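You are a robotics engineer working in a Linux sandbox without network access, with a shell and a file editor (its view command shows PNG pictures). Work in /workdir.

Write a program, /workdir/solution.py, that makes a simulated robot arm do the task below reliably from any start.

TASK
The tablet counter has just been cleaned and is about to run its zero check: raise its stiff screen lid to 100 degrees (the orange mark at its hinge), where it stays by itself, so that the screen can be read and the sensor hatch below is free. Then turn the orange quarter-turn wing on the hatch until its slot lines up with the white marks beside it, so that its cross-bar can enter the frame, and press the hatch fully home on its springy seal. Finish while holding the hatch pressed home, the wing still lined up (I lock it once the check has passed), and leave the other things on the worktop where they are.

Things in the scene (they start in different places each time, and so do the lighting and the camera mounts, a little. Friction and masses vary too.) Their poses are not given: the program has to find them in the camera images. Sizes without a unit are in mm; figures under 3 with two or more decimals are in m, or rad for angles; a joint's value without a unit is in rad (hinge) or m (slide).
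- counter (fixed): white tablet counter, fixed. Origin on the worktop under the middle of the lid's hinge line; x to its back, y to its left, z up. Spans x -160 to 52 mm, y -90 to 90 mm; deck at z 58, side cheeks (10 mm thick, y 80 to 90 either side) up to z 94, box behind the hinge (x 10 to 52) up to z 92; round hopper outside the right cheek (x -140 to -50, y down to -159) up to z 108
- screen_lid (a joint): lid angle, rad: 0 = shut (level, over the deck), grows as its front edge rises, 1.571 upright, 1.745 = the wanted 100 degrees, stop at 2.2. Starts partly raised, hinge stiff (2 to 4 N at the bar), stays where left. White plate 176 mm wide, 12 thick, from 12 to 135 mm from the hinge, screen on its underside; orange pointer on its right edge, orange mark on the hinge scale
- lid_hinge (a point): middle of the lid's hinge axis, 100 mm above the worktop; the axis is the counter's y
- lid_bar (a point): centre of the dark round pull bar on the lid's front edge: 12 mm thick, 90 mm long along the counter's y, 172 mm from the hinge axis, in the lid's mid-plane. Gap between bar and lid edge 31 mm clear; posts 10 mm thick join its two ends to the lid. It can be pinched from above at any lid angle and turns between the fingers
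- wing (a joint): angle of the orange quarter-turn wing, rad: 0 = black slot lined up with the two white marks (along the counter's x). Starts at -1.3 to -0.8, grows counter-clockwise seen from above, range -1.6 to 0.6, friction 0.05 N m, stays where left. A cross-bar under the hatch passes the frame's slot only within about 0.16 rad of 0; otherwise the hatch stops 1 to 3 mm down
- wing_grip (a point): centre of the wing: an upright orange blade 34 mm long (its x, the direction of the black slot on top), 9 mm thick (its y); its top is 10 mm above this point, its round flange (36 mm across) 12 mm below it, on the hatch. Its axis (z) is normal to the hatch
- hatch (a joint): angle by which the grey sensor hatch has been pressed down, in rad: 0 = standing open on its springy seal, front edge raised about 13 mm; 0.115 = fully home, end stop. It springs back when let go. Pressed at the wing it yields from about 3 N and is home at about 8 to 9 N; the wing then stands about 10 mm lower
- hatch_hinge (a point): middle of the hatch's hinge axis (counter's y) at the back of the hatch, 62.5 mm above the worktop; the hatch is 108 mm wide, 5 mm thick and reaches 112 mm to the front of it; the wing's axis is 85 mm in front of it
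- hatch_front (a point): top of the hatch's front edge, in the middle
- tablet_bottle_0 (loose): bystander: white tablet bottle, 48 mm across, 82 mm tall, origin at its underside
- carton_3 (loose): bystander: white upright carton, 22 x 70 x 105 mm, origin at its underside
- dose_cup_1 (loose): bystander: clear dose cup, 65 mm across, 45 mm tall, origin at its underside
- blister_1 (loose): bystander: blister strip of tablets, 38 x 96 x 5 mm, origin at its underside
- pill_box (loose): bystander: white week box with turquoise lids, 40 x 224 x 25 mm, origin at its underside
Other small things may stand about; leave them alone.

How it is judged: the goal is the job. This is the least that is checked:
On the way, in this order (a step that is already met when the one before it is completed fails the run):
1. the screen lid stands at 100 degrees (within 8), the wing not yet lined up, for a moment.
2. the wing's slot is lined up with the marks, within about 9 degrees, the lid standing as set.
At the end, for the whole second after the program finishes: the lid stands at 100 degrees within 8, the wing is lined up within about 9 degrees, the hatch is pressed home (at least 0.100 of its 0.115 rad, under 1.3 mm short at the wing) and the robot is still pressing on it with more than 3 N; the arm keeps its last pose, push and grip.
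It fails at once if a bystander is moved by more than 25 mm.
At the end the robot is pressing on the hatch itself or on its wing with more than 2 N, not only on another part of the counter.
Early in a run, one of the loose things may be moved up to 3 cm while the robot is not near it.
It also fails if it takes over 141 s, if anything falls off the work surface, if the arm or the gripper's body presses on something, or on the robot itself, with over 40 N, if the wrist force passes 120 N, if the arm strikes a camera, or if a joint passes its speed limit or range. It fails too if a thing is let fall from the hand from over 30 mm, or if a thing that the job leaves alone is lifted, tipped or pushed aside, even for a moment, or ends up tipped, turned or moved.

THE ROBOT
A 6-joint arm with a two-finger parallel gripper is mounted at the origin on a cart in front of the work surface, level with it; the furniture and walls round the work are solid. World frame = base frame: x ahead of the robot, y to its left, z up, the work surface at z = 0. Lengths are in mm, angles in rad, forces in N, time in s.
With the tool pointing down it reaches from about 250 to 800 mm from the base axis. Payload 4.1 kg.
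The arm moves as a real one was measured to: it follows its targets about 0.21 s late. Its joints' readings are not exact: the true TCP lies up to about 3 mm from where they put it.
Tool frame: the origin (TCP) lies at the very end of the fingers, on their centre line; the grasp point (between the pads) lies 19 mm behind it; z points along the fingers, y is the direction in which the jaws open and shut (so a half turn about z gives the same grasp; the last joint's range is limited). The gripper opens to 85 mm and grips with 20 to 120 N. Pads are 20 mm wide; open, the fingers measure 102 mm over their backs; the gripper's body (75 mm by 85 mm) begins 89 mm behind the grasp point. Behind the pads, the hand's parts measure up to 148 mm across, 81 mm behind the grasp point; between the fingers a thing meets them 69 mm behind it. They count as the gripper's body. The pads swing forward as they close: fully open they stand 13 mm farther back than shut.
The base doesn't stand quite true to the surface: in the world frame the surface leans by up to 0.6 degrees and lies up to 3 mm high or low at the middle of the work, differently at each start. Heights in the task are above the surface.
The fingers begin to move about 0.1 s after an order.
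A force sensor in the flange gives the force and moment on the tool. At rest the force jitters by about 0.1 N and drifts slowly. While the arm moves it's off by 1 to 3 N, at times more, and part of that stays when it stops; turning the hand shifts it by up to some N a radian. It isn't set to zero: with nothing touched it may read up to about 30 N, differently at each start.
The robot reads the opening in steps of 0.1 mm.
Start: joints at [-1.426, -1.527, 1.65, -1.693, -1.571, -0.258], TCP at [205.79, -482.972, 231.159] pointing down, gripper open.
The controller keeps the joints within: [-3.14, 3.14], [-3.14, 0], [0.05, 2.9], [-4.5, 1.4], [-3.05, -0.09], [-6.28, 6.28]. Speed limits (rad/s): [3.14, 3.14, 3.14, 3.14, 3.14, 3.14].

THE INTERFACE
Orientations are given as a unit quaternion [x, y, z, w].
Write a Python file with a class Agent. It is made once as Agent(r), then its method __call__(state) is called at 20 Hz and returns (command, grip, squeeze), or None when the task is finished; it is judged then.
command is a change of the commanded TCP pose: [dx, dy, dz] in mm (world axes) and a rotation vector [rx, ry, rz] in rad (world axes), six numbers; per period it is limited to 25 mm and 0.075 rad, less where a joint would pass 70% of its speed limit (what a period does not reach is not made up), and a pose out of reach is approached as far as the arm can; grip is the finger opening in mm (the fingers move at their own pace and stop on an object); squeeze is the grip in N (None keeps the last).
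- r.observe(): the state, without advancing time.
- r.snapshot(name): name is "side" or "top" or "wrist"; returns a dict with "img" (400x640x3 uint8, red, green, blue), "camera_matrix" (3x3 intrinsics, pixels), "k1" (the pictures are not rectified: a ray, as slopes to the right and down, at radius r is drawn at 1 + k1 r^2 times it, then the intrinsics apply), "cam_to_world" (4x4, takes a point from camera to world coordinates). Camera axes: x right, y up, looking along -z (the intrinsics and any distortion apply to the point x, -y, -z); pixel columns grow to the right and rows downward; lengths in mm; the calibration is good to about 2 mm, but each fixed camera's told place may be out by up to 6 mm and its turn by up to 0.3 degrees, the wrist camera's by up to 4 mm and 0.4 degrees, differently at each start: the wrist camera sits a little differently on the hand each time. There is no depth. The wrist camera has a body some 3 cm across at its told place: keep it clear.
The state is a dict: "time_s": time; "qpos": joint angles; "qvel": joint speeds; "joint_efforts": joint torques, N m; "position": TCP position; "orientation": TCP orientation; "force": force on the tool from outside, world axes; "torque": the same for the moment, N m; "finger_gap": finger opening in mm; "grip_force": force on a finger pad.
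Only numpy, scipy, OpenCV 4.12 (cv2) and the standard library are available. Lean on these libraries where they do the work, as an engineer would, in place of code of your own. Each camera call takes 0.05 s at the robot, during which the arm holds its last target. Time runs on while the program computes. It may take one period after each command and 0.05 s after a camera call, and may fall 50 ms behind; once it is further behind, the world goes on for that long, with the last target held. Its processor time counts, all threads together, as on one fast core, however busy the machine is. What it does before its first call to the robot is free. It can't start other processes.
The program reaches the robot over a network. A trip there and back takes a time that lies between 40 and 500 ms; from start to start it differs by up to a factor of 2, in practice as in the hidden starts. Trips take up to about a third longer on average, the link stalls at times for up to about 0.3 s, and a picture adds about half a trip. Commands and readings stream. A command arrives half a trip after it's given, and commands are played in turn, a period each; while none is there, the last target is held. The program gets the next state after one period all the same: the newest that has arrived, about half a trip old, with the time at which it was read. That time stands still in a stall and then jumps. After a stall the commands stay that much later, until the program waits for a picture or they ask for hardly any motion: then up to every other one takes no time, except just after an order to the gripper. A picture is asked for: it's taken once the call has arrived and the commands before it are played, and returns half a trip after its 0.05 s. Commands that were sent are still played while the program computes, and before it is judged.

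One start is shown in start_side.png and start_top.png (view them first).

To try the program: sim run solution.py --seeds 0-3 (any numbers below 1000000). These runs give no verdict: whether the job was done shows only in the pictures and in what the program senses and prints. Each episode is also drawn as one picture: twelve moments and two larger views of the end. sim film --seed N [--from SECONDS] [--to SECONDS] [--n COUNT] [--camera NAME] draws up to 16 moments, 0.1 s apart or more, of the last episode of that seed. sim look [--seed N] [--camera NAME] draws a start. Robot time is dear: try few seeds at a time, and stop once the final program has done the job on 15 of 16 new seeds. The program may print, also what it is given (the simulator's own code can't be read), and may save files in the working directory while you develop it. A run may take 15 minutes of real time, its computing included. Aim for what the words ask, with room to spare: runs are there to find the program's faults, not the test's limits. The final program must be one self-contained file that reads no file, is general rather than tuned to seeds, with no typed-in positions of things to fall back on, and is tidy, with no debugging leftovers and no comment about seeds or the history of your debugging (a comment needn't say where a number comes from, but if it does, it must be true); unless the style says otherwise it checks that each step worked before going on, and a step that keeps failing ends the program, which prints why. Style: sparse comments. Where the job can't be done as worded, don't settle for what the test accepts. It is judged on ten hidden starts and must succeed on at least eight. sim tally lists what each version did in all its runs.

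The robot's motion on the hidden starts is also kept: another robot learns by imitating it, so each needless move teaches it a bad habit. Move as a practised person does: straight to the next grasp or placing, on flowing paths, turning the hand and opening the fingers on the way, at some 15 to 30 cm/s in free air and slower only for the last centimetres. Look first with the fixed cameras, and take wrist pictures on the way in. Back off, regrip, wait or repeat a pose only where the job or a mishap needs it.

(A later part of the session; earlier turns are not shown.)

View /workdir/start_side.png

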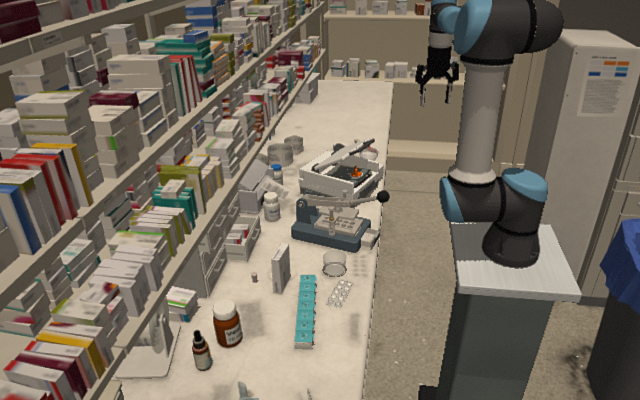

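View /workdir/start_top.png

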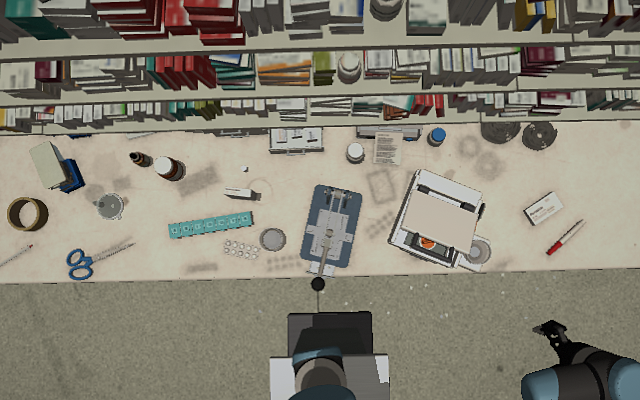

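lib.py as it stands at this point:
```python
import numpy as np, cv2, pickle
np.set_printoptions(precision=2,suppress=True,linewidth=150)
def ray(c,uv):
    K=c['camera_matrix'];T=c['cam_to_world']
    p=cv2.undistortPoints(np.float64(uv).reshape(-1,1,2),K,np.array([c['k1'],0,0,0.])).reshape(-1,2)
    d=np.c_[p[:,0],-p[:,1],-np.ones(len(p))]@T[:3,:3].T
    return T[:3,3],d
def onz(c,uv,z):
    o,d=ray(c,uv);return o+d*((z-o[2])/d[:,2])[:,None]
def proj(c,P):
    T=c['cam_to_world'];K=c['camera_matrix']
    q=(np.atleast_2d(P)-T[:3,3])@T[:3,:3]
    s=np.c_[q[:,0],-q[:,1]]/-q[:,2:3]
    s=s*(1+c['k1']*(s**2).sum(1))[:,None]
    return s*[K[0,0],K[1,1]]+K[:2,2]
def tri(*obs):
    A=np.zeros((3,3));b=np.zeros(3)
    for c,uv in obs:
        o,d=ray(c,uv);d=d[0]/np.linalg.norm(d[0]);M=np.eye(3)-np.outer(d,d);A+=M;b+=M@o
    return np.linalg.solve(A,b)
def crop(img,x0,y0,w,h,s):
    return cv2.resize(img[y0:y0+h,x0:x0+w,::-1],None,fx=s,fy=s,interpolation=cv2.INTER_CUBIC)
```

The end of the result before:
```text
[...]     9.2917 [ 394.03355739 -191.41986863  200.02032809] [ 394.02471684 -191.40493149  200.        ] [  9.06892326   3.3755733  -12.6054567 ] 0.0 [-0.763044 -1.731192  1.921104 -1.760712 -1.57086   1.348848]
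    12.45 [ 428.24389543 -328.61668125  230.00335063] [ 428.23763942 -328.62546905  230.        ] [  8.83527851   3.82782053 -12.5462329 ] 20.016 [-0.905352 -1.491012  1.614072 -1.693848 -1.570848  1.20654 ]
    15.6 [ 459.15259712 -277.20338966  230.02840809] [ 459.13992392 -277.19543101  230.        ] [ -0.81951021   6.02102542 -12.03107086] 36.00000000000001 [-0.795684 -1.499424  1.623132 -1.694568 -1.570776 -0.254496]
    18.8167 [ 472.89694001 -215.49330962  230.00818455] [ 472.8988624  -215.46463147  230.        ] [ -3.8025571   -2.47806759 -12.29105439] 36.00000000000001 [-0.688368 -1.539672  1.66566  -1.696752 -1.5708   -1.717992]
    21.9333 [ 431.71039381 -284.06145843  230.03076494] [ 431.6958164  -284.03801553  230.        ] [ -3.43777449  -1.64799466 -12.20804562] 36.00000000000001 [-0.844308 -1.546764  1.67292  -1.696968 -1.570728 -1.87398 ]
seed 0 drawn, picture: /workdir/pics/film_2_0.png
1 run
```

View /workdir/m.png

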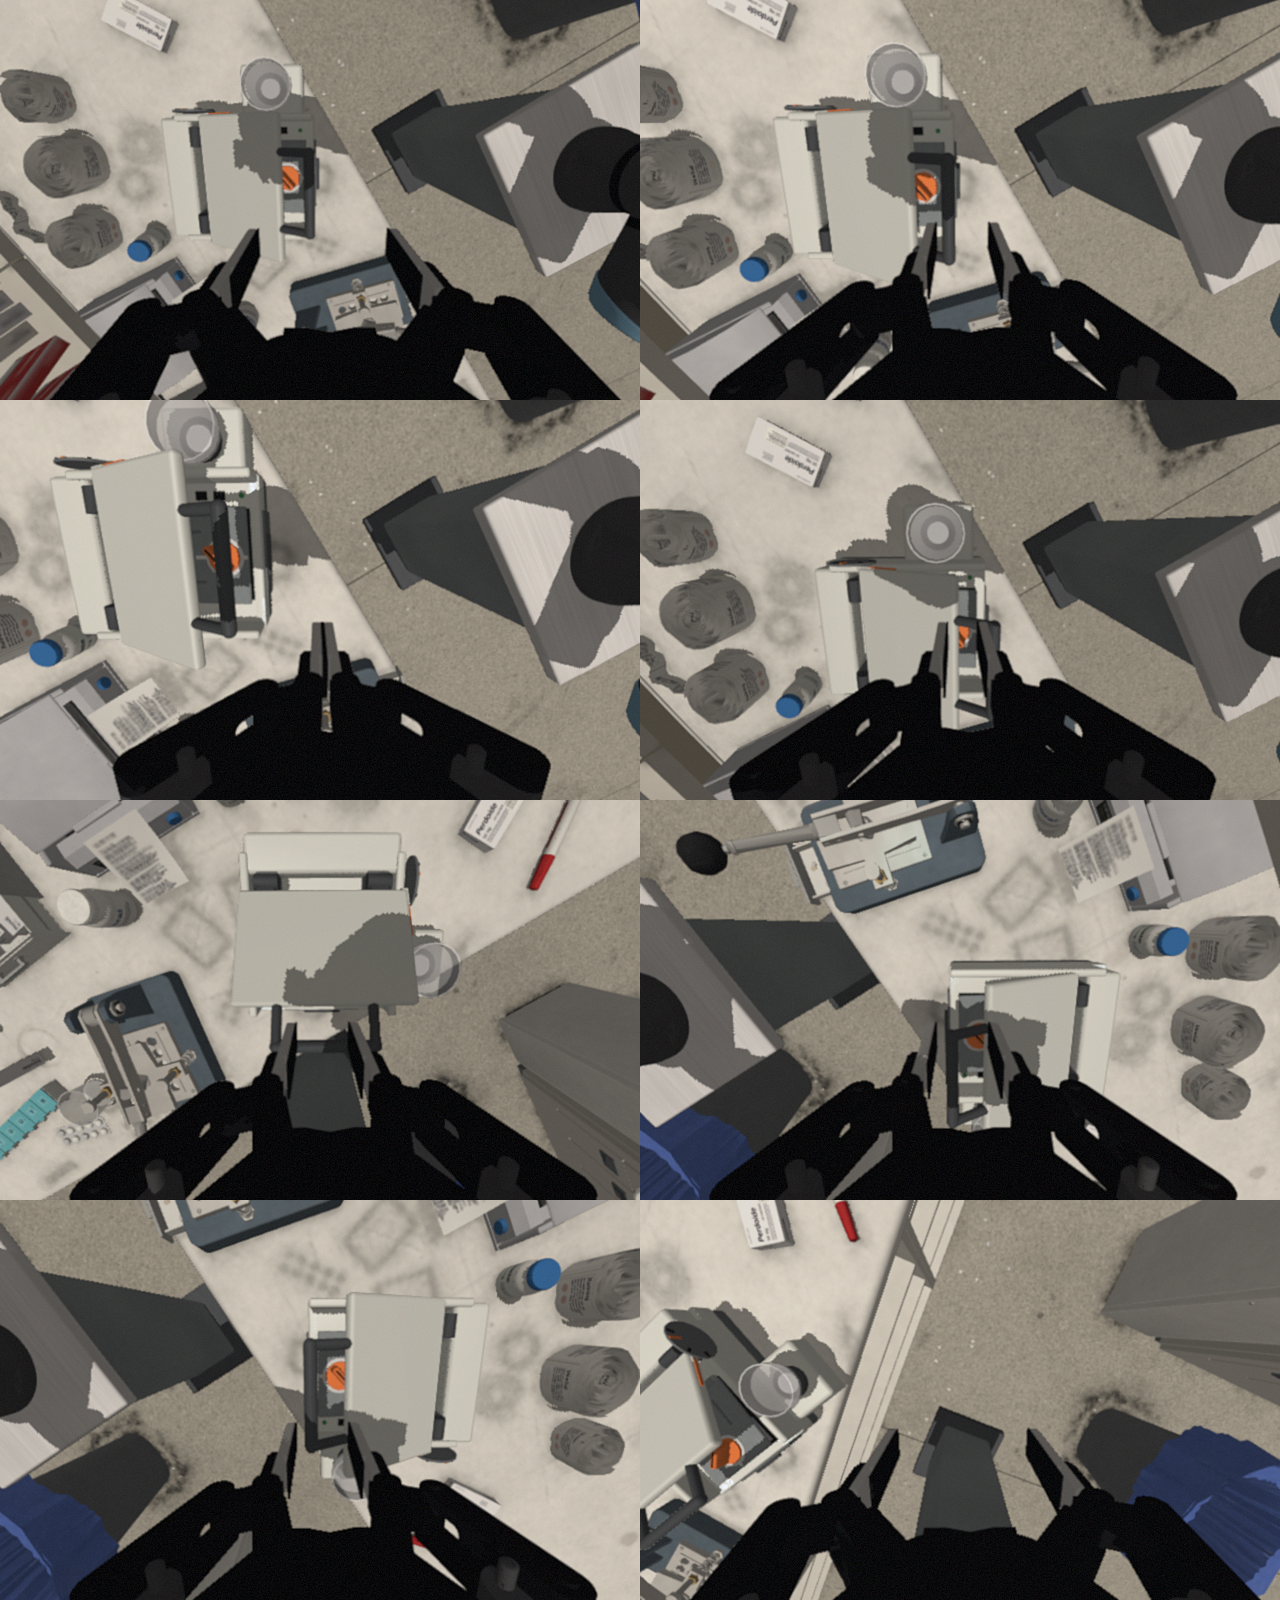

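```bash
cd /workdir; python3 -c "
from lib import *
D=pickle.load(open('d/views0.pkl','rb'))
cv2.imwrite('m.png',np.hstack([crop(D[2]['img'],40,0,250,280,4),crop(D[1]['img'],120,20,220,280,4)]))
cv2.imwrite('m2.png',np.hstack([crop(D[4]['img'],220,20,250,240,4),crop(D[6]['img'],290,70,210,240,4)]))
from scipy.spatial.transform import Rotation as R
for d in D:
  Q=R.from_quat(d['st']['orientation']).as_matrix();T=d['cam_to_world'];print(Q.T@(T[:3,3]-d['st']['position']),R.from_matrix(Q.T@T[:3,:3]).as_euler('xyz',degrees=True))
"
```

View /workdir/m.png

View /workdir/m2.png

```text
[  73.79   -2.02 -189.12] [165.65  -0.03  89.94]
[  73.67   -2.01 -189.2 ] [165.65  -0.03  89.96]
[  73.69   -2.04 -189.17] [165.65  -0.03  89.96]
[  73.64   -1.98 -189.15] [165.66  -0.03  89.96]
[  73.67   -1.95 -189.15] [165.65  -0.03  89.99]
[  73.64   -1.93 -189.17] [165.66  -0.03  90.01]
[  73.71   -2.02 -189.14] [165.65  -0.03  89.96]
```

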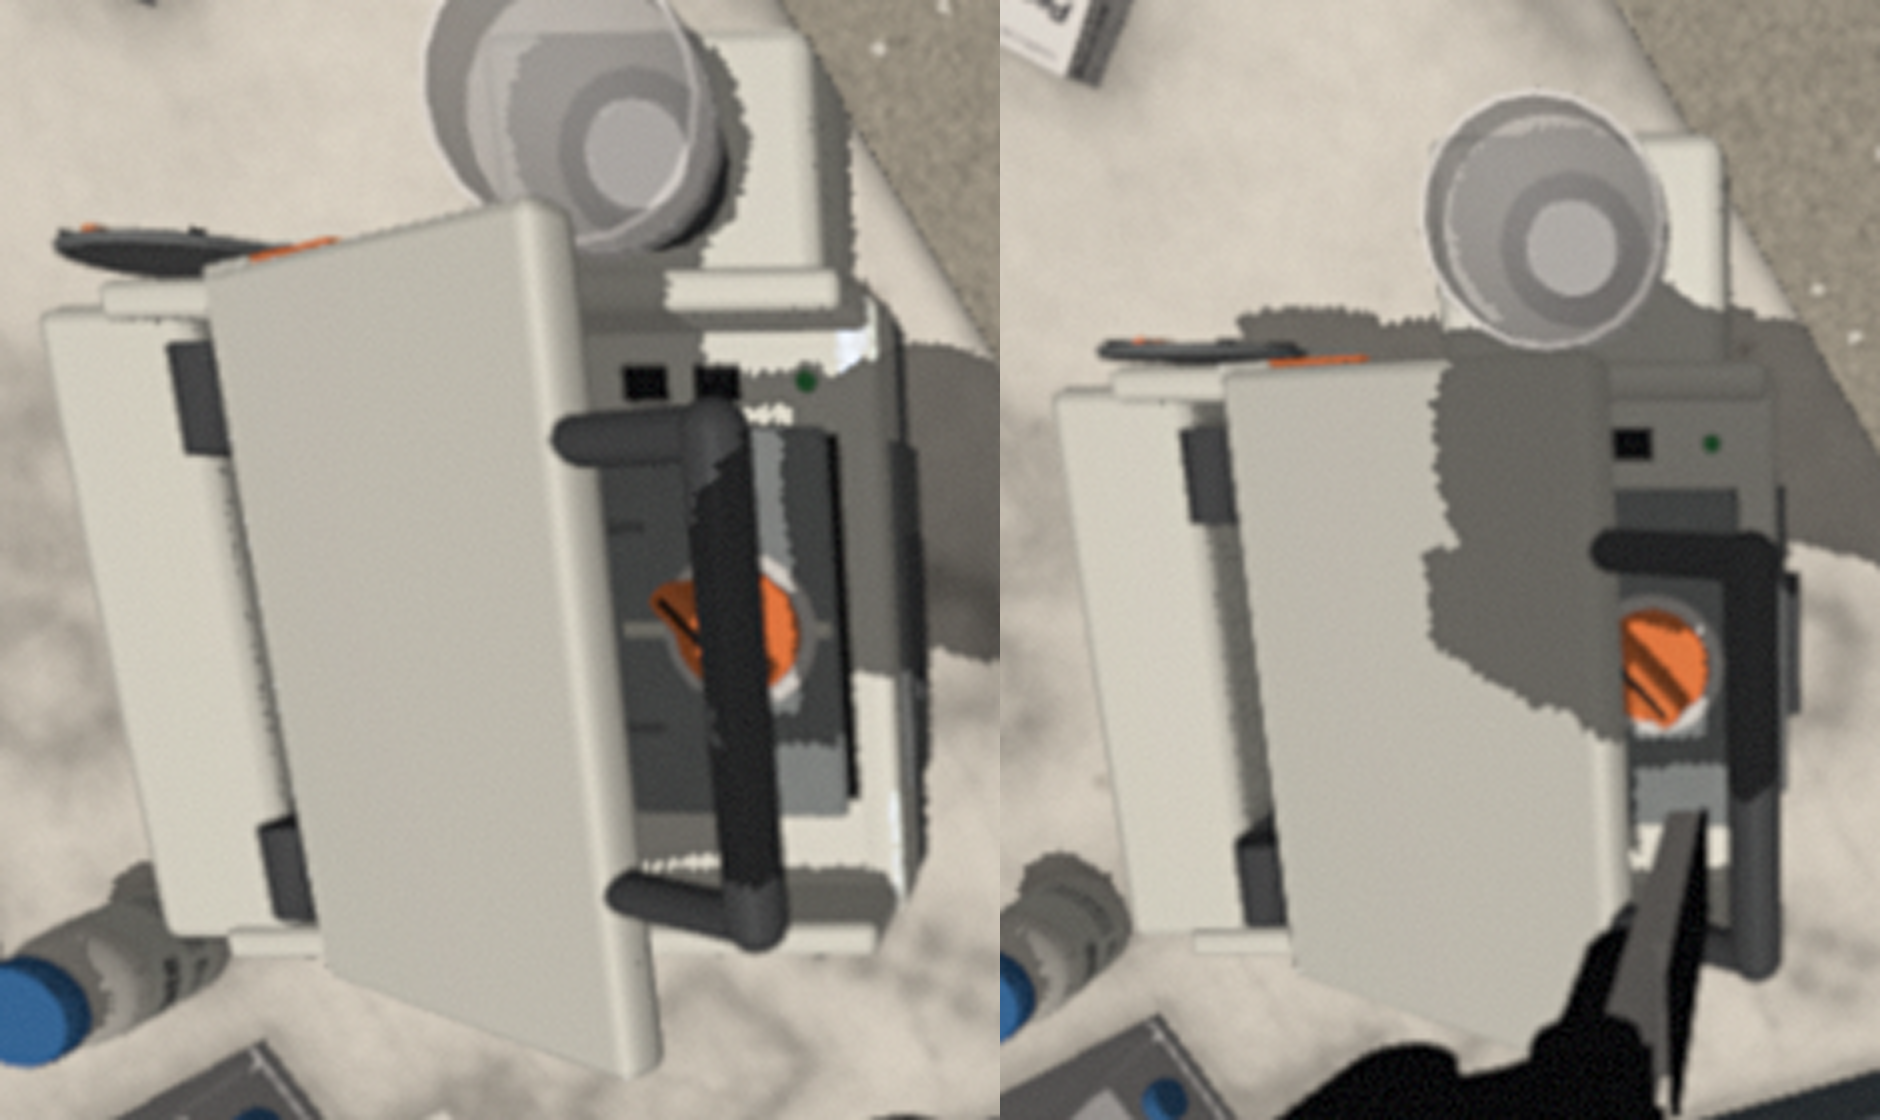

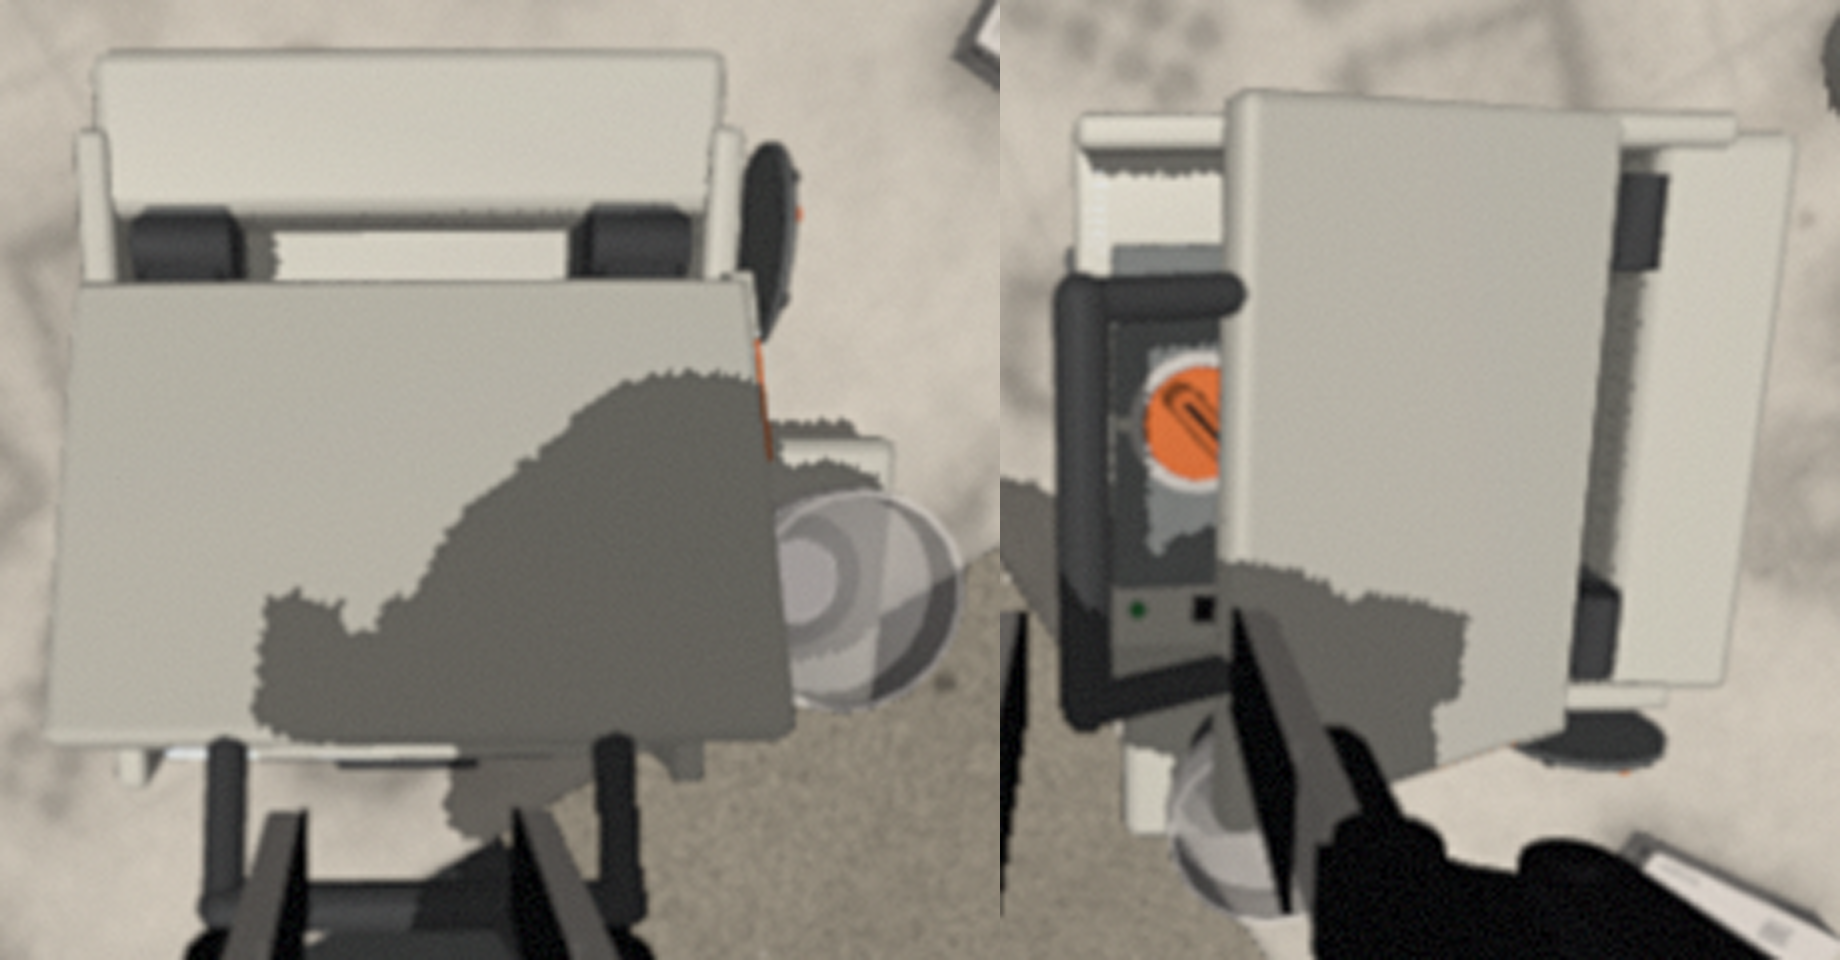

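```bash
cd /workdir; cat > meas.py <<'E'
from lib import *
D=pickle.load(open('d/views0.pkl','rb'))
A=lambda x,y:(D[2],[40+(x+.5)/4-.5,(y+.5)/4-.5])
B=lambda x,y:(D[1],[120+(x-1000+.5)/4-.5,20+(y+.5)/4-.5])
C=lambda x,y:(D[4],[220+(x+.5)/4-.5,20+(y+.5)/4-.5])
E=lambda x,y:(D[6],[290+(x-1000+.5)/4-.5,70+(y+.5)/4-.5])
r=tri(A(712,428),B(1752,560),C(620,903),E(1085,705));l=tri(A(755,918),B(1755,955),C(224,903),E(1080,297))
print(r,l,np.linalg.norm(r-l))
yaw=np.arctan2(*(l-r)[1::-1])-np.pi/2;a=np.arcsin(((r+l)[2]/2-100)/172);print(np.degrees([yaw,a]))
Rz=np.array([[np.cos(yaw),-np.sin(yaw),0],[np.sin(yaw),np.cos(yaw),0],[0,0,1]])
O=(r+l)/2+Rz@[172*np.cos(a),0,0];O[2]=0;print(O)
f=lambda p:(p-O)@Rz
print('wing',f(tri(A(735,632),B(1655,667),E(1203,423))))
print('box back R',f(tri(A(42,315),B(1056,393),C(722,52),E(1725,685))))
print('box back L',f(tri(A(170,933),B(1135,930),C(98,52),E(1795,135))))
print('cheek back R outer',f(tri(A(102,287),B(1112,372),C(742,130),E(1665,703))))
print('cheek back L outer',f(tri(A(230,952),B(1194,950),C(78,130),E(1737,115))))
print('cheek front L outer',f(tri(A(878,950),C(120,782),E(1077,115))))
print('knuckle R',f(tri(A(168,343),B(1180,430),E(1613,680))),f(tri(A(186,455),B(1190,523),E(1620,592))))
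print('knuckle L',f(tri(A(258,826),B(1235,842),E(1660,270))),f(tri(A(278,917),B(1247,925),E(1668,175))))
print('hatch front R',f(onz(*A(828,432),78)),f(onz(*B(1737,490),78)),f(onz(*A(848,810),78)))
for v in (C(130,245),C(240,245),C(585,245),C(692,245),C(180,206),C(640,206)): print(f(onz(*v,100)))
from scipy.spatial.transform import Rotation as R
d=D[4];Q=R.from_quat(d['st']['orientation']);p=d['st']['position']
ims=[]
for k in (1,4,2):
  d=D[k];Q=R.from_quat(d['st']['orientation']);p=d['st']['position'];g=d['st']['finger_gap']/2
  im=crop(d['img'],260,205,125,125,5)
  im=(255*(im/255.)**.6).astype('uint8')
  for s in(-1,1):
   for x in(-10,10):
    for y in (g,g+7.5):
     for z in (0,-37.5):
      u=(proj(d,p+Q.apply([x,s*y,z]))[0]-[260,205]+.5)*5;cv2.circle(im,tuple(int(a) for a in u),2,(0,0,255),-1)
  ims.append(im)
cv2.imwrite('m.png',np.hstack(ims))
E
python3 meas.py
```

View /workdir/m.png

```text
[ 409.62 -302.81  193.87] [ 454.39 -227.51  193.58] 87.60875663395352
[-30.73  33.02]
[ 555.98 -338.86    0.  ]
wing [-111.65    1.24   94.63]
box back R [ 50.67 -79.38 103.93]
box back L [ 50.6   81.4  104.69]
cheek back R outer [ 31.88 -84.72 106.36]
cheek back L outer [ 31.47  86.29 108.12]
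cheek front L outer [-146.33   87.42  102.33]
knuckle R [  6.6  -69.15 121.52] [  8.33 -44.22 118.68]
knuckle L [  6.92  46.59 121.13] [  4.94  70.74 123.73]
hatch front R [[-137.32  -48.38   78.  ]] [[-137.02  -50.08   78.  ]] [[-136.32   56.83   78.  ]]
[[  5.73  74.89 100.  ]]
[[  5.49  45.24 100.  ]]
[[  5.09 -47.6  100.  ]]
[[  5.08 -76.47 100.  ]]
[[ 15.42  60.94 100.  ]]
[[ 14.89 -61.97 100.  ]]
```

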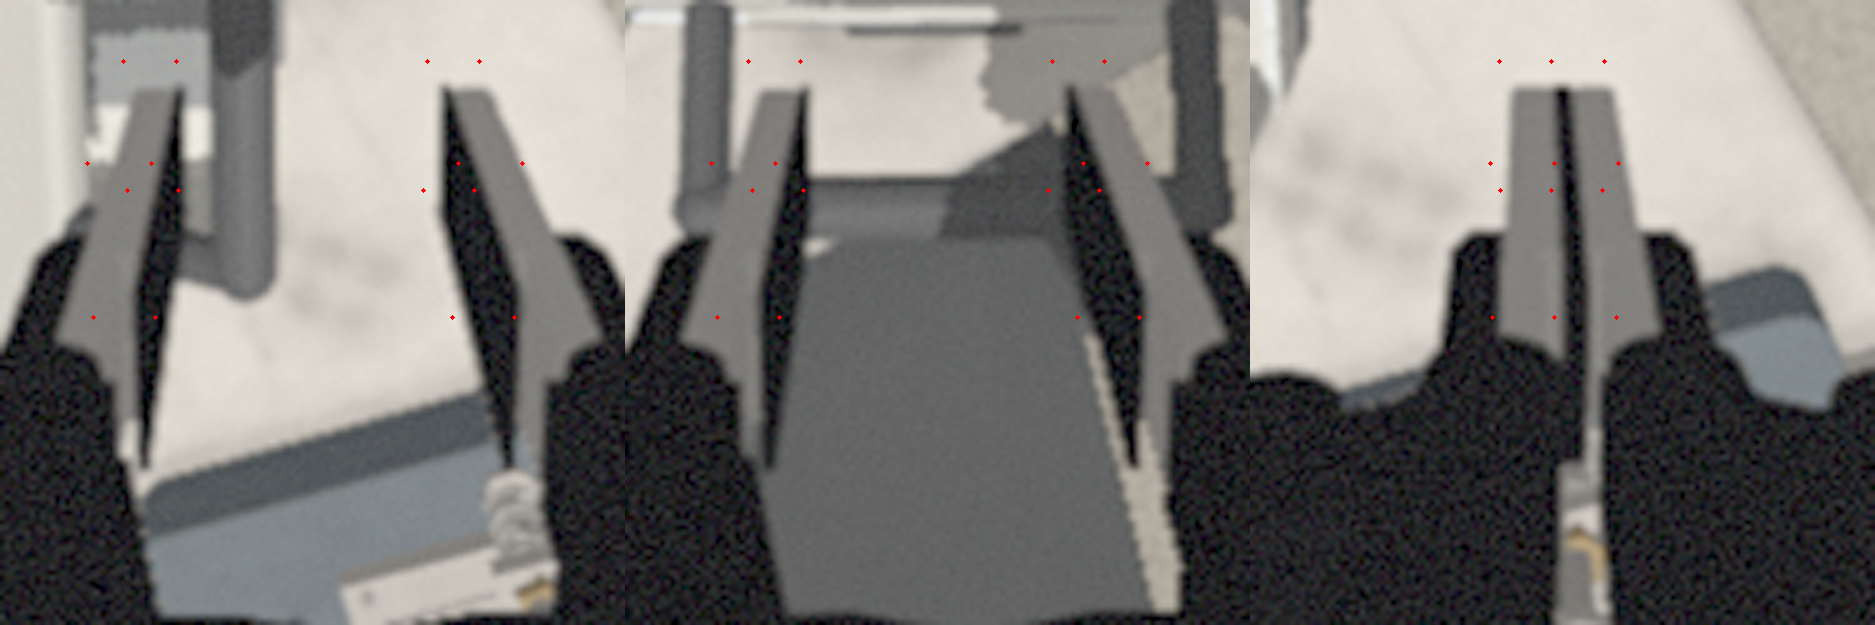

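```bash
cd /workdir; cat > vis.py <<'E'
import itertools

import cv2
import numpy as np
from scipy.ndimage import map_coordinates
from scipy.optimize import approx_fprime
from scipy.spatial.transform import Rotation

# Geometry: mm and rad, in the counter's frame.
LID_HINGE = np.array([0.0, 0.0, 100.0])
BAR_RADIUS = 172.0
HATCH_HINGE = np.array([-35.0, 0.0, 62.5])
HATCH_TRAVEL = 0.115
FLANGE_TOP = np.array([-85.0, 0.0, 6.0])  # from the hatch's hinge, hatch level
BLADE_HEIGHT = 22.0
OPENING = 36.0

BODY, LID, HATCH, WING, HAND = range(5)
ANY, DARK, ORANGE, HIDES = range(4)

# Estimated quantities: counter pose, joint angles, the wrist camera's mounting error and
# the pose error of the picture in hand.
X, Y, Z, LEAN_X, LEAN_Y, YAW, LID_ANGLE, WING_ANGLE = range(8)
MOUNT, VIEW = slice(8, 14), slice(14, 20)


def pose(shift=(0, 0, 0), turn=(0, 0, 0)):
    T = np.eye(4)
    T[:3, :3] = cv2.Rodrigues(np.array(turn, float))[0]
    T[:3, 3] = shift
    return T


def apply(T, points):
    return points @ T[:3, :3].T + T[:3, 3]


def unit(v):
    return v / np.maximum(np.linalg.norm(v, axis=-1, keepdims=True), 1e-9)


def part_frames(x, hatch=0.0):
    body = pose(x[:3], (x[LEAN_X], x[LEAN_Y], 0)) @ pose(turn=(0, 0, x[YAW]))
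    lid = body @ pose(LID_HINGE, (0, x[LID_ANGLE], 0))
    flap = body @ pose(HATCH_HINGE, (0, HATCH_TRAVEL - hatch, 0))
    return [body, lid, flap, flap @ pose(FLANGE_TOP, (0, 0, x[WING_ANGLE]))]


def solids():
    """Rounded boxes: part, x range, y range, z range, edge radius, look."""
    out = [(BODY, (10, 52), (-84, 84), (58, 92), 3, ANY),
           (BODY, (-140, -50), (-159, -92), (0, 108), 0, HIDES),
           (BODY, (-30, 30), (-98, -91), (70, 130), 0, HIDES),
           (BODY, (-158, 50), (-88, 88), (0, 56), 0, HIDES),
           (LID, (-135, -12), (-88, 88), (-6, 6), 3, ANY),
           (LID, (-178, -166), (-47, 47), (-6, 6), 6, DARK),
           (HATCH, (-112, 0), (-54, 54), (-2.5, 2.5), 1, ANY),
           (WING, (-17, 17), (-4.5, 4.5), (0, BLADE_HEIGHT - 3), 0, HIDES),
           (WING, (-14, 14), (-1, 1), (BLADE_HEIGHT - 1, BLADE_HEIGHT + 1), 1, DARK),
           (HAND, (-40, 40), (-45, 45), (-170, -105), 0, HIDES)]
    g = OPENING / 2
    for s in (-1, 1):
        out += [(BODY, (-158, 30), (80 * s, 90 * s), (58, 94), 2, ANY),
                (LID, (-9, 9), (42 * s, 80 * s), (-9, 9), 9, DARK),
                (LID, (-169, -132), (40 * s, 50 * s), (-5, 5), 5, DARK),
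                (HAND, (-12, 12), (g * s, (g + 8) * s), (-45, 0), 0, HIDES),
                (HAND, (-10, 10), (g * s, (g + 18) * s), (-70, -25), 0, HIDES),
                (HAND, (-20, 20), (g * s, 70 * s), (-130, -45), 0, HIDES)]
    return [(part, np.sort([xs, ys, zs], axis=1).T.astype(float), r, look)
            for part, xs, ys, zs, r, look in out]


def outline_samples(boxes):
    """Points on possible outlines; n1 and n2 bound the outward normal, equal if it is fixed."""
    rows, eye = [], np.eye(3)
    for i, (part, (lo, hi), r, look) in enumerate(boxes):
        if look == HIDES:
            continue
        mid, half = (lo + hi) / 2, (hi - lo) / 2 - r
        step = 2.0 if part == WING else 3.5 if look == DARK else 6.0
        for k, s1, s2 in itertools.product(range(3), (-1, 1), (-1, 1)):
            n1, n2 = s1 * eye[k - 1], s2 * eye[k - 2]
            count = int(2 * half[k] / step)
            for u in (np.arange(count) + 0.5) / max(count, 1) * 2 - 1:
                rows.append((mid + half * (n1 + n2 + u * eye[k]), eye[k], n1, n2, r, part, look, i))
    for a in np.linspace(0, 2 * np.pi, 48, endpoint=False):
        n = np.array([np.cos(a), np.sin(a), 0])
        rows.append((18 * n - eye[2], np.cross(eye[2], n), n, n, 0, WING, ORANGE, -1))
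    g, tip = OPENING / 2, -1.5
    for s in (-1, 1):
        for z in np.linspace(-6, -30, 12):
            rows.append(((PW, s * g, z), eye[2], s * eye[1], s * eye[1], 0, HAND, DARK, -2))
            rows.append(((-PW, s * g, z), eye[2], -s * eye[1], -s * eye[1], 0, HAND, DARK, -3))
        for y in np.linspace(1.5, 5, 8):
            rows.append(((PW, s * (g + y), tip), eye[1], eye[0], eye[0], 0, HAND, ANY, -4))
    names = ("point", "along", "n1", "n2", "radius", "part", "look", "solid")
    return {name: np.array(column) for name, column in zip(names, zip(*rows))}

PW=10.0
SOLIDS = solids()
SAMPLES = outline_samples(SOLIDS)


class Picture:
    def __init__(self, shot, mount=None):
        self.K, self.k1, self.told = shot["camera_matrix"], shot["k1"], shot["cam_to_world"]
        self.mount = mount
        rgb = cv2.GaussianBlur(shot["img"].astype(np.float32), (0, 0), 0.6)
        self.light = rgb[..., 0]
        self.not_orange = -200 * (rgb[..., 0] - rgb[..., 2]) / (rgb.sum(axis=2) + 30)

    def frames(self, x):
        """Each part's frame in camera coordinates."""
        camera = self.told @ pose(x[VIEW][:3], x[VIEW][3:])
        frames = part_frames(x)
        if self.mount is not None:
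            frames.append(camera @ np.linalg.inv(self.mount))
            camera = camera @ pose(x[MOUNT][:3], x[MOUNT][3:])
        return np.linalg.inv(camera) @ np.array(frames)

    def pixels(self, q):
        slope = q[..., :2] * (1, -1) / -q[..., 2:]
        slope = slope * (1 + self.k1 * (slope ** 2).sum(axis=-1, keepdims=True))
        return slope * np.diag(self.K)[:2] + self.K[:2, 2]

    def project(self, x, points, parts):
        T = self.frames(x)[parts]
        return self.pixels(np.einsum("nij,nj->ni", T[:, :3, :3], points) + T[:, :3, 3])

    def outline(self, x):
        """The visible outline at x: pixels, outward normals, look and d(pixels)/dx."""
        frames = self.frames(x)
        back = np.linalg.inv(frames)
        s = {k: v[SAMPLES["part"] < len(frames)] for k, v in SAMPLES.items()}
        out = unit(np.cross(s["along"], s["point"] - back[s["part"], :3, 3]))
        out *= np.sign((out * s["n1"]).sum(axis=1))[:, None]
        fixed = (s["n1"] == s["n2"]).all(axis=1)
        out[fixed] = s["n1"][fixed]
        seen = (out * s["n2"]).sum(axis=1) > 0
        s["point"], s["out"] = s["point"] + s["radius"][:, None] * out, out
        s = {k: v[seen] for k, v in s.items()}

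        T = frames[s["part"]]
        q = np.einsum("nij,nj->ni", T[:, :3, :3], s["point"]) + T[:, :3, 3]
        uv = self.pixels(q)
        seen = (q[:, 2] < -0.5 * np.hypot(q[:, 0], q[:, 1])) & (uv > 5).all(axis=1)
        seen &= (uv < np.array(self.light.shape[::-1]) - 6).all(axis=1)
        for i, (part, box, _, _) in enumerate(SOLIDS):
            if part < len(frames):
                t = (box[:, None] - back[part, :3, 3]) / (q @ back[part, :3, :3].T + 1e-9)
                enter, leave = t.min(axis=0).max(axis=1), t.max(axis=0).min(axis=1)
                hit = (enter < leave) & (enter < 1) & (leave > 0)
                seen &= ~hit | (s["solid"] == i) | (s["part"] == HAND)
        s, uv = {k: v[seen] for k, v in s.items()}, uv[seen]

        along = unit(self.project(x, s["point"] + s["along"], s["part"]) - uv)
        normal = along[:, ::-1] * (1, -1)
        side = ((self.project(x, s["point"] + s["out"], s["part"]) - uv) * normal).sum(axis=1)
        s["uv"], s["normal"] = uv, normal * np.sign(side)[:, None]
        s["jacobian"] = approx_fprime(
            x, lambda v: (self.project(v, s["point"], s["part"]) * s["normal"]).sum(axis=1), 1e-5)
        return s

    def edge_profiles(self, s, reach):
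        """Edge strength across each outline point, in half pixels out to reach."""
        steps = np.arange(-2 * reach - 1, 2 * reach + 2) / 2
        at = (s["uv"][:, None] + s["normal"][:, None] * steps[:, None]).astype(np.float32)
        light, not_orange = (cv2.remap(img, at, None, cv2.INTER_LINEAR, borderMode=cv2.BORDER_REPLICATE)
                             for img in (self.light, self.not_orange))
        value = np.where(s["look"][:, None] == ORANGE, not_orange, light)
        slope = value[:, 2:] - value[:, :-2]
        return np.where(s["look"][:, None] == ANY, np.abs(slope), np.maximum(slope, 0))

    def edge_offsets(self, s, reach):
        """Signed distance to the likeliest edge, and how clear that edge is (0 to 1)."""
        e = self.edge_profiles(s, reach)
        offsets = np.arange(-2 * reach + 1, 2 * reach) / 2
        left, mid, right = e[:, :-2], e[:, 1:-1], e[:, 2:]
        clear = np.where((mid > left) & (mid >= right), mid ** 2 / (mid ** 2 + 36), 0)
        best = (clear * np.exp(-(offsets / reach) ** 2)).argmax(axis=1)
        l, m, r, clear = (a[np.arange(len(e)), best] for a in (left, mid, right, clear))
        return offsets[best] + 0.25 * (r - l) / np.maximum(2 * m - l - r, 1e-3) * (clear > 0), clear
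E
cat > ba.py <<'E'
from lib import *
import vis; from vis import *
def mount_of(d):
    T=np.eye(4);T[:3,:3]=Rotation.from_quat(d['st']['orientation']).as_matrix();T[:3,3]=d['st']['position']
    return np.linalg.inv(T)@d['cam_to_world']
def draw(shot,P,x,s=3,box=None):
    o=P.outline(x);d,c=P.edge_offsets(o,2)
    m=o['part']!=HAND
    x0,y0=np.maximum(o['uv'].min(0)-15,0).astype(int);x1,y1=(o['uv'].max(0)+15).astype(int)
    im=crop(shot['img'],x0,y0,x1-x0,y1-y0,s).copy()
    for u,dd,cc in zip(o['uv'],d,c):
        cv2.circle(im,tuple(int(a) for a in (u-[x0,y0]+.5)*s),1,(0,255,0) if abs(dd)<.8 and cc>.4 else (0,0,255),-1)
    return im
def tile(ims,n):
    h=max(i.shape[0] for i in ims);w=max(i.shape[1] for i in ims)
    ims=[cv2.copyMakeBorder(i,0,h-i.shape[0],0,w-i.shape[1],0) for i in ims]
    while len(ims)%n: ims.append(ims[0]*0)
    return np.vstack([np.hstack(ims[i:i+n]) for i in range(0,len(ims),n)])
if __name__=='__main__':
    D=pickle.load(open('d/views0.pkl','rb'))
    Ps=[Picture(d,mount_of(d)) for d in D]
    x0=np.zeros(20);x0[[X,Y,YAW,LID_ANGLE,WING_ANGLE]]=562,-341,np.radians(-31),np.radians(28),-.9
    x0[8:10]=-2,3
    sig=np.r_[20,20,5,.01,.01,.1,.2,.2,[4]*3,[.007]*3,[1e-3]*3,[1e-6]*3]
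    x=x0.copy()
    for reach in (8,8,8,6,6,5,4,4,3,3,2,2,2):
        H=np.diag(sig**-2.);g=H@(x0-x)
        for P,d in zip(Ps,D):
            o=P.outline(x);e,c=P.edge_offsets(o,reach)
            w=c/(1+(e/(reach/3))**2)*(o['part']!=HAND)*(o['part']!=WING)*(o['part']!=HATCH)
            H+=o['jacobian'].T@(w[:,None]*o['jacobian']);g+=o['jacobian'].T@(w*e)
        x=x+np.linalg.solve(H,g)
    print(x[:3],np.degrees(x[3:8]),x[8:11],np.degrees(x[11:14]));print(np.sqrt(np.diag(np.linalg.inv(H))))
    np.save('d/x0.npy',x)
    R={}
    for k,(P,d) in enumerate(zip(Ps,D)):
        o=P.outline(x);e,c=P.edge_offsets(o,4)
        for i in np.where(c>.4)[0]:
            if o['part'][i]==HAND and abs(d['st']['finger_gap']-36)>1: continue
            key=(int(o['solid'][i]),tuple((o['n1'][i]+o['n2'][i]).round().astype(int).tolist()) if o['solid'][i]!=-1 else 0, int(np.sign(o['point'][i][1])) if o['part'][i]==HAND else 0)
            R.setdefault(key,{}).setdefault(k,[]).append(e[i])
    for key in sorted(R): print(key,SOLIDS[key[0]][1].T.ravel() if key[0]>=0 else '',{k:round(float(np.median(v)),1) for k,v in R[key].items() if len(v)>3})
    cv2.imwrite('m.png',tile([draw(D[k],Ps[k],x) for k in (1,2,4,6)],2))
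E
python3 ba.py
```

View /workdir/m.png

```text
[ 559.6  -340.49    1.97] [  1.41   0.88 -31.29  27.9  -51.57] [-2.14  5.26 -0.72] [-0.46 -0.27 -0.66]
[0.31 0.32 3.13 0.   0.   0.   0.   0.2  0.23 0.85 3.03 0.   0.   0.   0.   0.   0.   0.   0.   0.  ]
(-4, (2, 0, 0), -1)  {1: 0.6, 4: 0.5, 6: 0.6}
(-4, (2, 0, 0), 1)  {1: 0.1, 4: 0.1, 5: -0.1, 6: 0.3}
(-3, (0, -2, 0), 1)  {1: -0.8, 4: -0.2, 5: -0.7, 6: -0.8}
(-3, (0, 2, 0), -1)  {1: -0.7, 4: -0.7, 5: -0.8, 6: -1.0}
(-2, (0, -2, 0), -1)  {1: 2.1, 4: 2.1, 5: 2.0, 6: 2.1}
(-2, (0, 2, 0), 1)  {1: 2.2, 4: 2.2, 5: 2.2, 6: 2.2}
(-1, 0, 0)  {0: -2.1, 1: -0.9, 2: -2.5, 3: -3.1, 5: -2.4, 6: -2.6}
(0, (-1, 0, -1), 0) [ 10.  52. -84.  84.  58.  92.] {4: -0.6}
(0, (0, -1, 1), 0) [ 10.  52. -84.  84.  58.  92.] {}
(0, (0, 1, 1), 0) [ 10.  52. -84.  84.  58.  92.] {}
(0, (1, -1, 0), 0) [ 10.  52. -84.  84.  58.  92.] {}
(0, (1, 0, 1), 0) [ 10.  52. -84.  84.  58.  92.] {0: -0.8, 1: -0.8, 2: -0.1, 3: -1.1, 4: -0.2, 5: -0.5, 6: -0.1}
(0, (1, 1, 0), 0) [ 10.  52. -84.  84.  58.  92.] {5: 0.0}
(4, (-1, -1, 0), 0) [-135.  -12.  -88.   88.   -6.    6.] {}
(4, (-1, 0, -1), 0) [-135.  -12.  -88.   88.   -6.    6.] {0: -0.6, 1: -0.5, 2: -1.4, 3: -0.3, 4: -0.2, 5: -0.2, 6: -0.5}
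(4, (-1, 1, 0), 0) [-135.  -12.  -88.   88.   -6.    6.] {}
(4, (0, -1, -1), 0) [-135.  -12.  -88.   88.   -6.    6.] {3: 0.6}
(4, (0, -1, 1), 0) [-135.  -12.  -88.   88.   -6.    6.] {0: 0.7, 1: 1.1, 2: -0.1, 4: 0.2}
(4, (0, 1, -1), 0) [-135.  -12.  -88.   88.   -6.    6.] {5: 0.2}
(4, (0, 1, 1), 0) [-135.  -12.  -88.   88.   -6.    6.] {2: 0.4, 4: -0.2, 6: -0.1}
(4, (1, 0, 1), 0) [-135.  -12.  -88.   88.   -6.    6.] {0: 0.1, 1: 0.0, 2: -0.1, 3: 0.9, 4: -0.7, 5: 0.1, 6: 0.1}
(4, (1, 1, 0), 0) [-135.  -12.  -88.   88.   -6.    6.] {}
(5, (-1, 0, -1), 0) [-178. -166.  -47.   47.   -6.    6.] {0: -0.2, 1: -0.0, 2: 0.0, 6: -0.1}
(5, (1, 0, 1), 0) [-178. -166.  -47.   47.   -6.    6.] {0: 0.1, 1: -0.3, 2: -0.5, 4: -0.6, 6: -0.9}
(6, (-1, 0, -1), 0) [-112.     0.   -54.    54.    -2.5    2.5] {2: -0.1, 3: -3.2, 5: -3.4}
(6, (-1, 0, 1), 0) [-112.     0.   -54.    54.    -2.5    2.5] {4: 1.3}
(6, (0, -1, -1), 0) [-112.     0.   -54.    54.    -2.5    2.5] {0: -0.5, 1: -0.0, 3: -0.2}
(6, (0, -1, 1), 0) [-112.     0.   -54.    54.    -2.5    2.5] {6: 0.6}
(6, (0, 1, -1), 0) [-112.     0.   -54.    54.    -2.5    2.5] {5: 1.2, 6: -1.5}
(6, (0, 1, 1), 0) [-112.     0.   -54.    54.    -2.5    2.5] {0: -0.1, 2: -0.8}
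(8, (0, -1, -1), 0) [-14.  14.  -1.   1.  21.  23.] {0: -1.7, 1: -1.4, 6: -1.1}
(8, (0, -1, 1), 0) [-14.  14.  -1.   1.  21.  23.] {5: -1.3}
(8, (0, 1, -1), 0) [-14.  14.  -1.   1.  21.  23.] {5: 2.1}
(8, (0, 1, 1), 0) [-14.  14.  -1.   1.  21.  23.] {0: -2.2, 1: 1.7, 6: 1.5}
(10, (-1, -1, 0), 0) [-158.   30.  -90.  -80.   58.   94.] {2: -1.6}
(10, (-1, 0, -1), 0) [-158.   30.  -90.  -80.   58.   94.] {}
(10, (-1, 1, 0), 0) [-158.   30.  -90.  -80.   58.   94.] {}
(10, (0, -1, -1), 0) [-158.   30.  -90.  -80.   58.   94.] {}
(10, (0, -1, 1), 0) [-158.   30.  -90.  -80.   58.   94.] {0: 0.1, 1: 0.5, 2: -0.2, 4: 0.2}
(10, (0, 1, -1), 0) [-158.   30.  -90.  -80.   58.   94.] {1: 0.4, 2: 0.5}
(10, (0, 1, 1), 0) [-158.   30.  -90.  -80.   58.   94.] {3: -0.4}
(10, (1, 0, 1), 0) [-158.   30.  -90.  -80.   58.   94.] {}
(11, (1, 0, 1), 0) [ -9.   9. -80. -42.  -9.   9.] {0: 0.6, 1: 0.4, 2: 0.4, 3: 0.5, 4: 1.7, 6: 1.2}
(12, (0, -1, -1), 0) [-169. -132.  -50.  -40.   -5.    5.] {0: -0.8, 1: -0.1, 3: -0.0}
(12, (0, -1, 1), 0) [-169. -132.  -50.  -40.   -5.    5.] {2: 0.2, 4: -0.0, 6: 0.4}
(12, (0, 1, -1), 0) [-169. -132.  -50.  -40.   -5.    5.] {2: -0.1, 4: -0.6, 6: -0.8}
(12, (0, 1, 1), 0) [-169. -132.  -50.  -40.   -5.    5.] {0: 0.3, 1: -0.2, 3: -0.4}
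(16, (-1, -1, 0), 0) [-158.   30.   80.   90.   58.   94.] {}
(16, (-1, 0, -1), 0) [-158.   30.   80.   90.   58.   94.] {}
(16, (-1, 0, 1), 0) [-158.   30.   80.   90.   58.   94.] {}
(16, (-1, 1, 0), 0) [-158.   30.   80.   90.   58.   94.] {0: -2.3}
(16, (0, -1, -1), 0) [-158.   30.   80.   90.   58.   94.] {6: -0.4}
(16, (0, -1, 1), 0) [-158.   30.   80.   90.   58.   94.] {5: 0.3}
(16, (0, 1, -1), 0) [-158.   30.   80.   90.   58.   94.] {5: 1.4}
(16, (0, 1, 1), 0) [-158.   30.   80.   90.   58.   94.] {0: -1.1, 4: -1.7, 6: -0.6}
(16, (1, 0, 1), 0) [-158.   30.   80.   90.   58.   94.] {}
(16, (1, 1, 0), 0) [-158.   30.   80.   90.   58.   94.] {5: -0.3}
(17, (1, 0, 1), 0) [-9.  9. 42. 80. -9.  9.] {0: 0.4, 1: 0.1, 2: 0.3, 4: 1.4, 5: 0.5, 6: -0.0}
(18, (0, -1, -1), 0) [-169. -132.   40.   50.   -5.    5.] {2: -0.1, 4: -0.2}
(18, (0, -1, 1), 0) [-169. -132.   40.   50.   -5.    5.] {5: -0.7, 6: 0.1}
(18, (0, 1, -1), 0) [-169. -132.   40.   50.   -5.    5.] {5: 0.2, 6: 0.0}
(18, (0, 1, 1), 0) [-169. -132.   40.   50.   -5.    5.] {2: -0.1, 4: -0.1}
```

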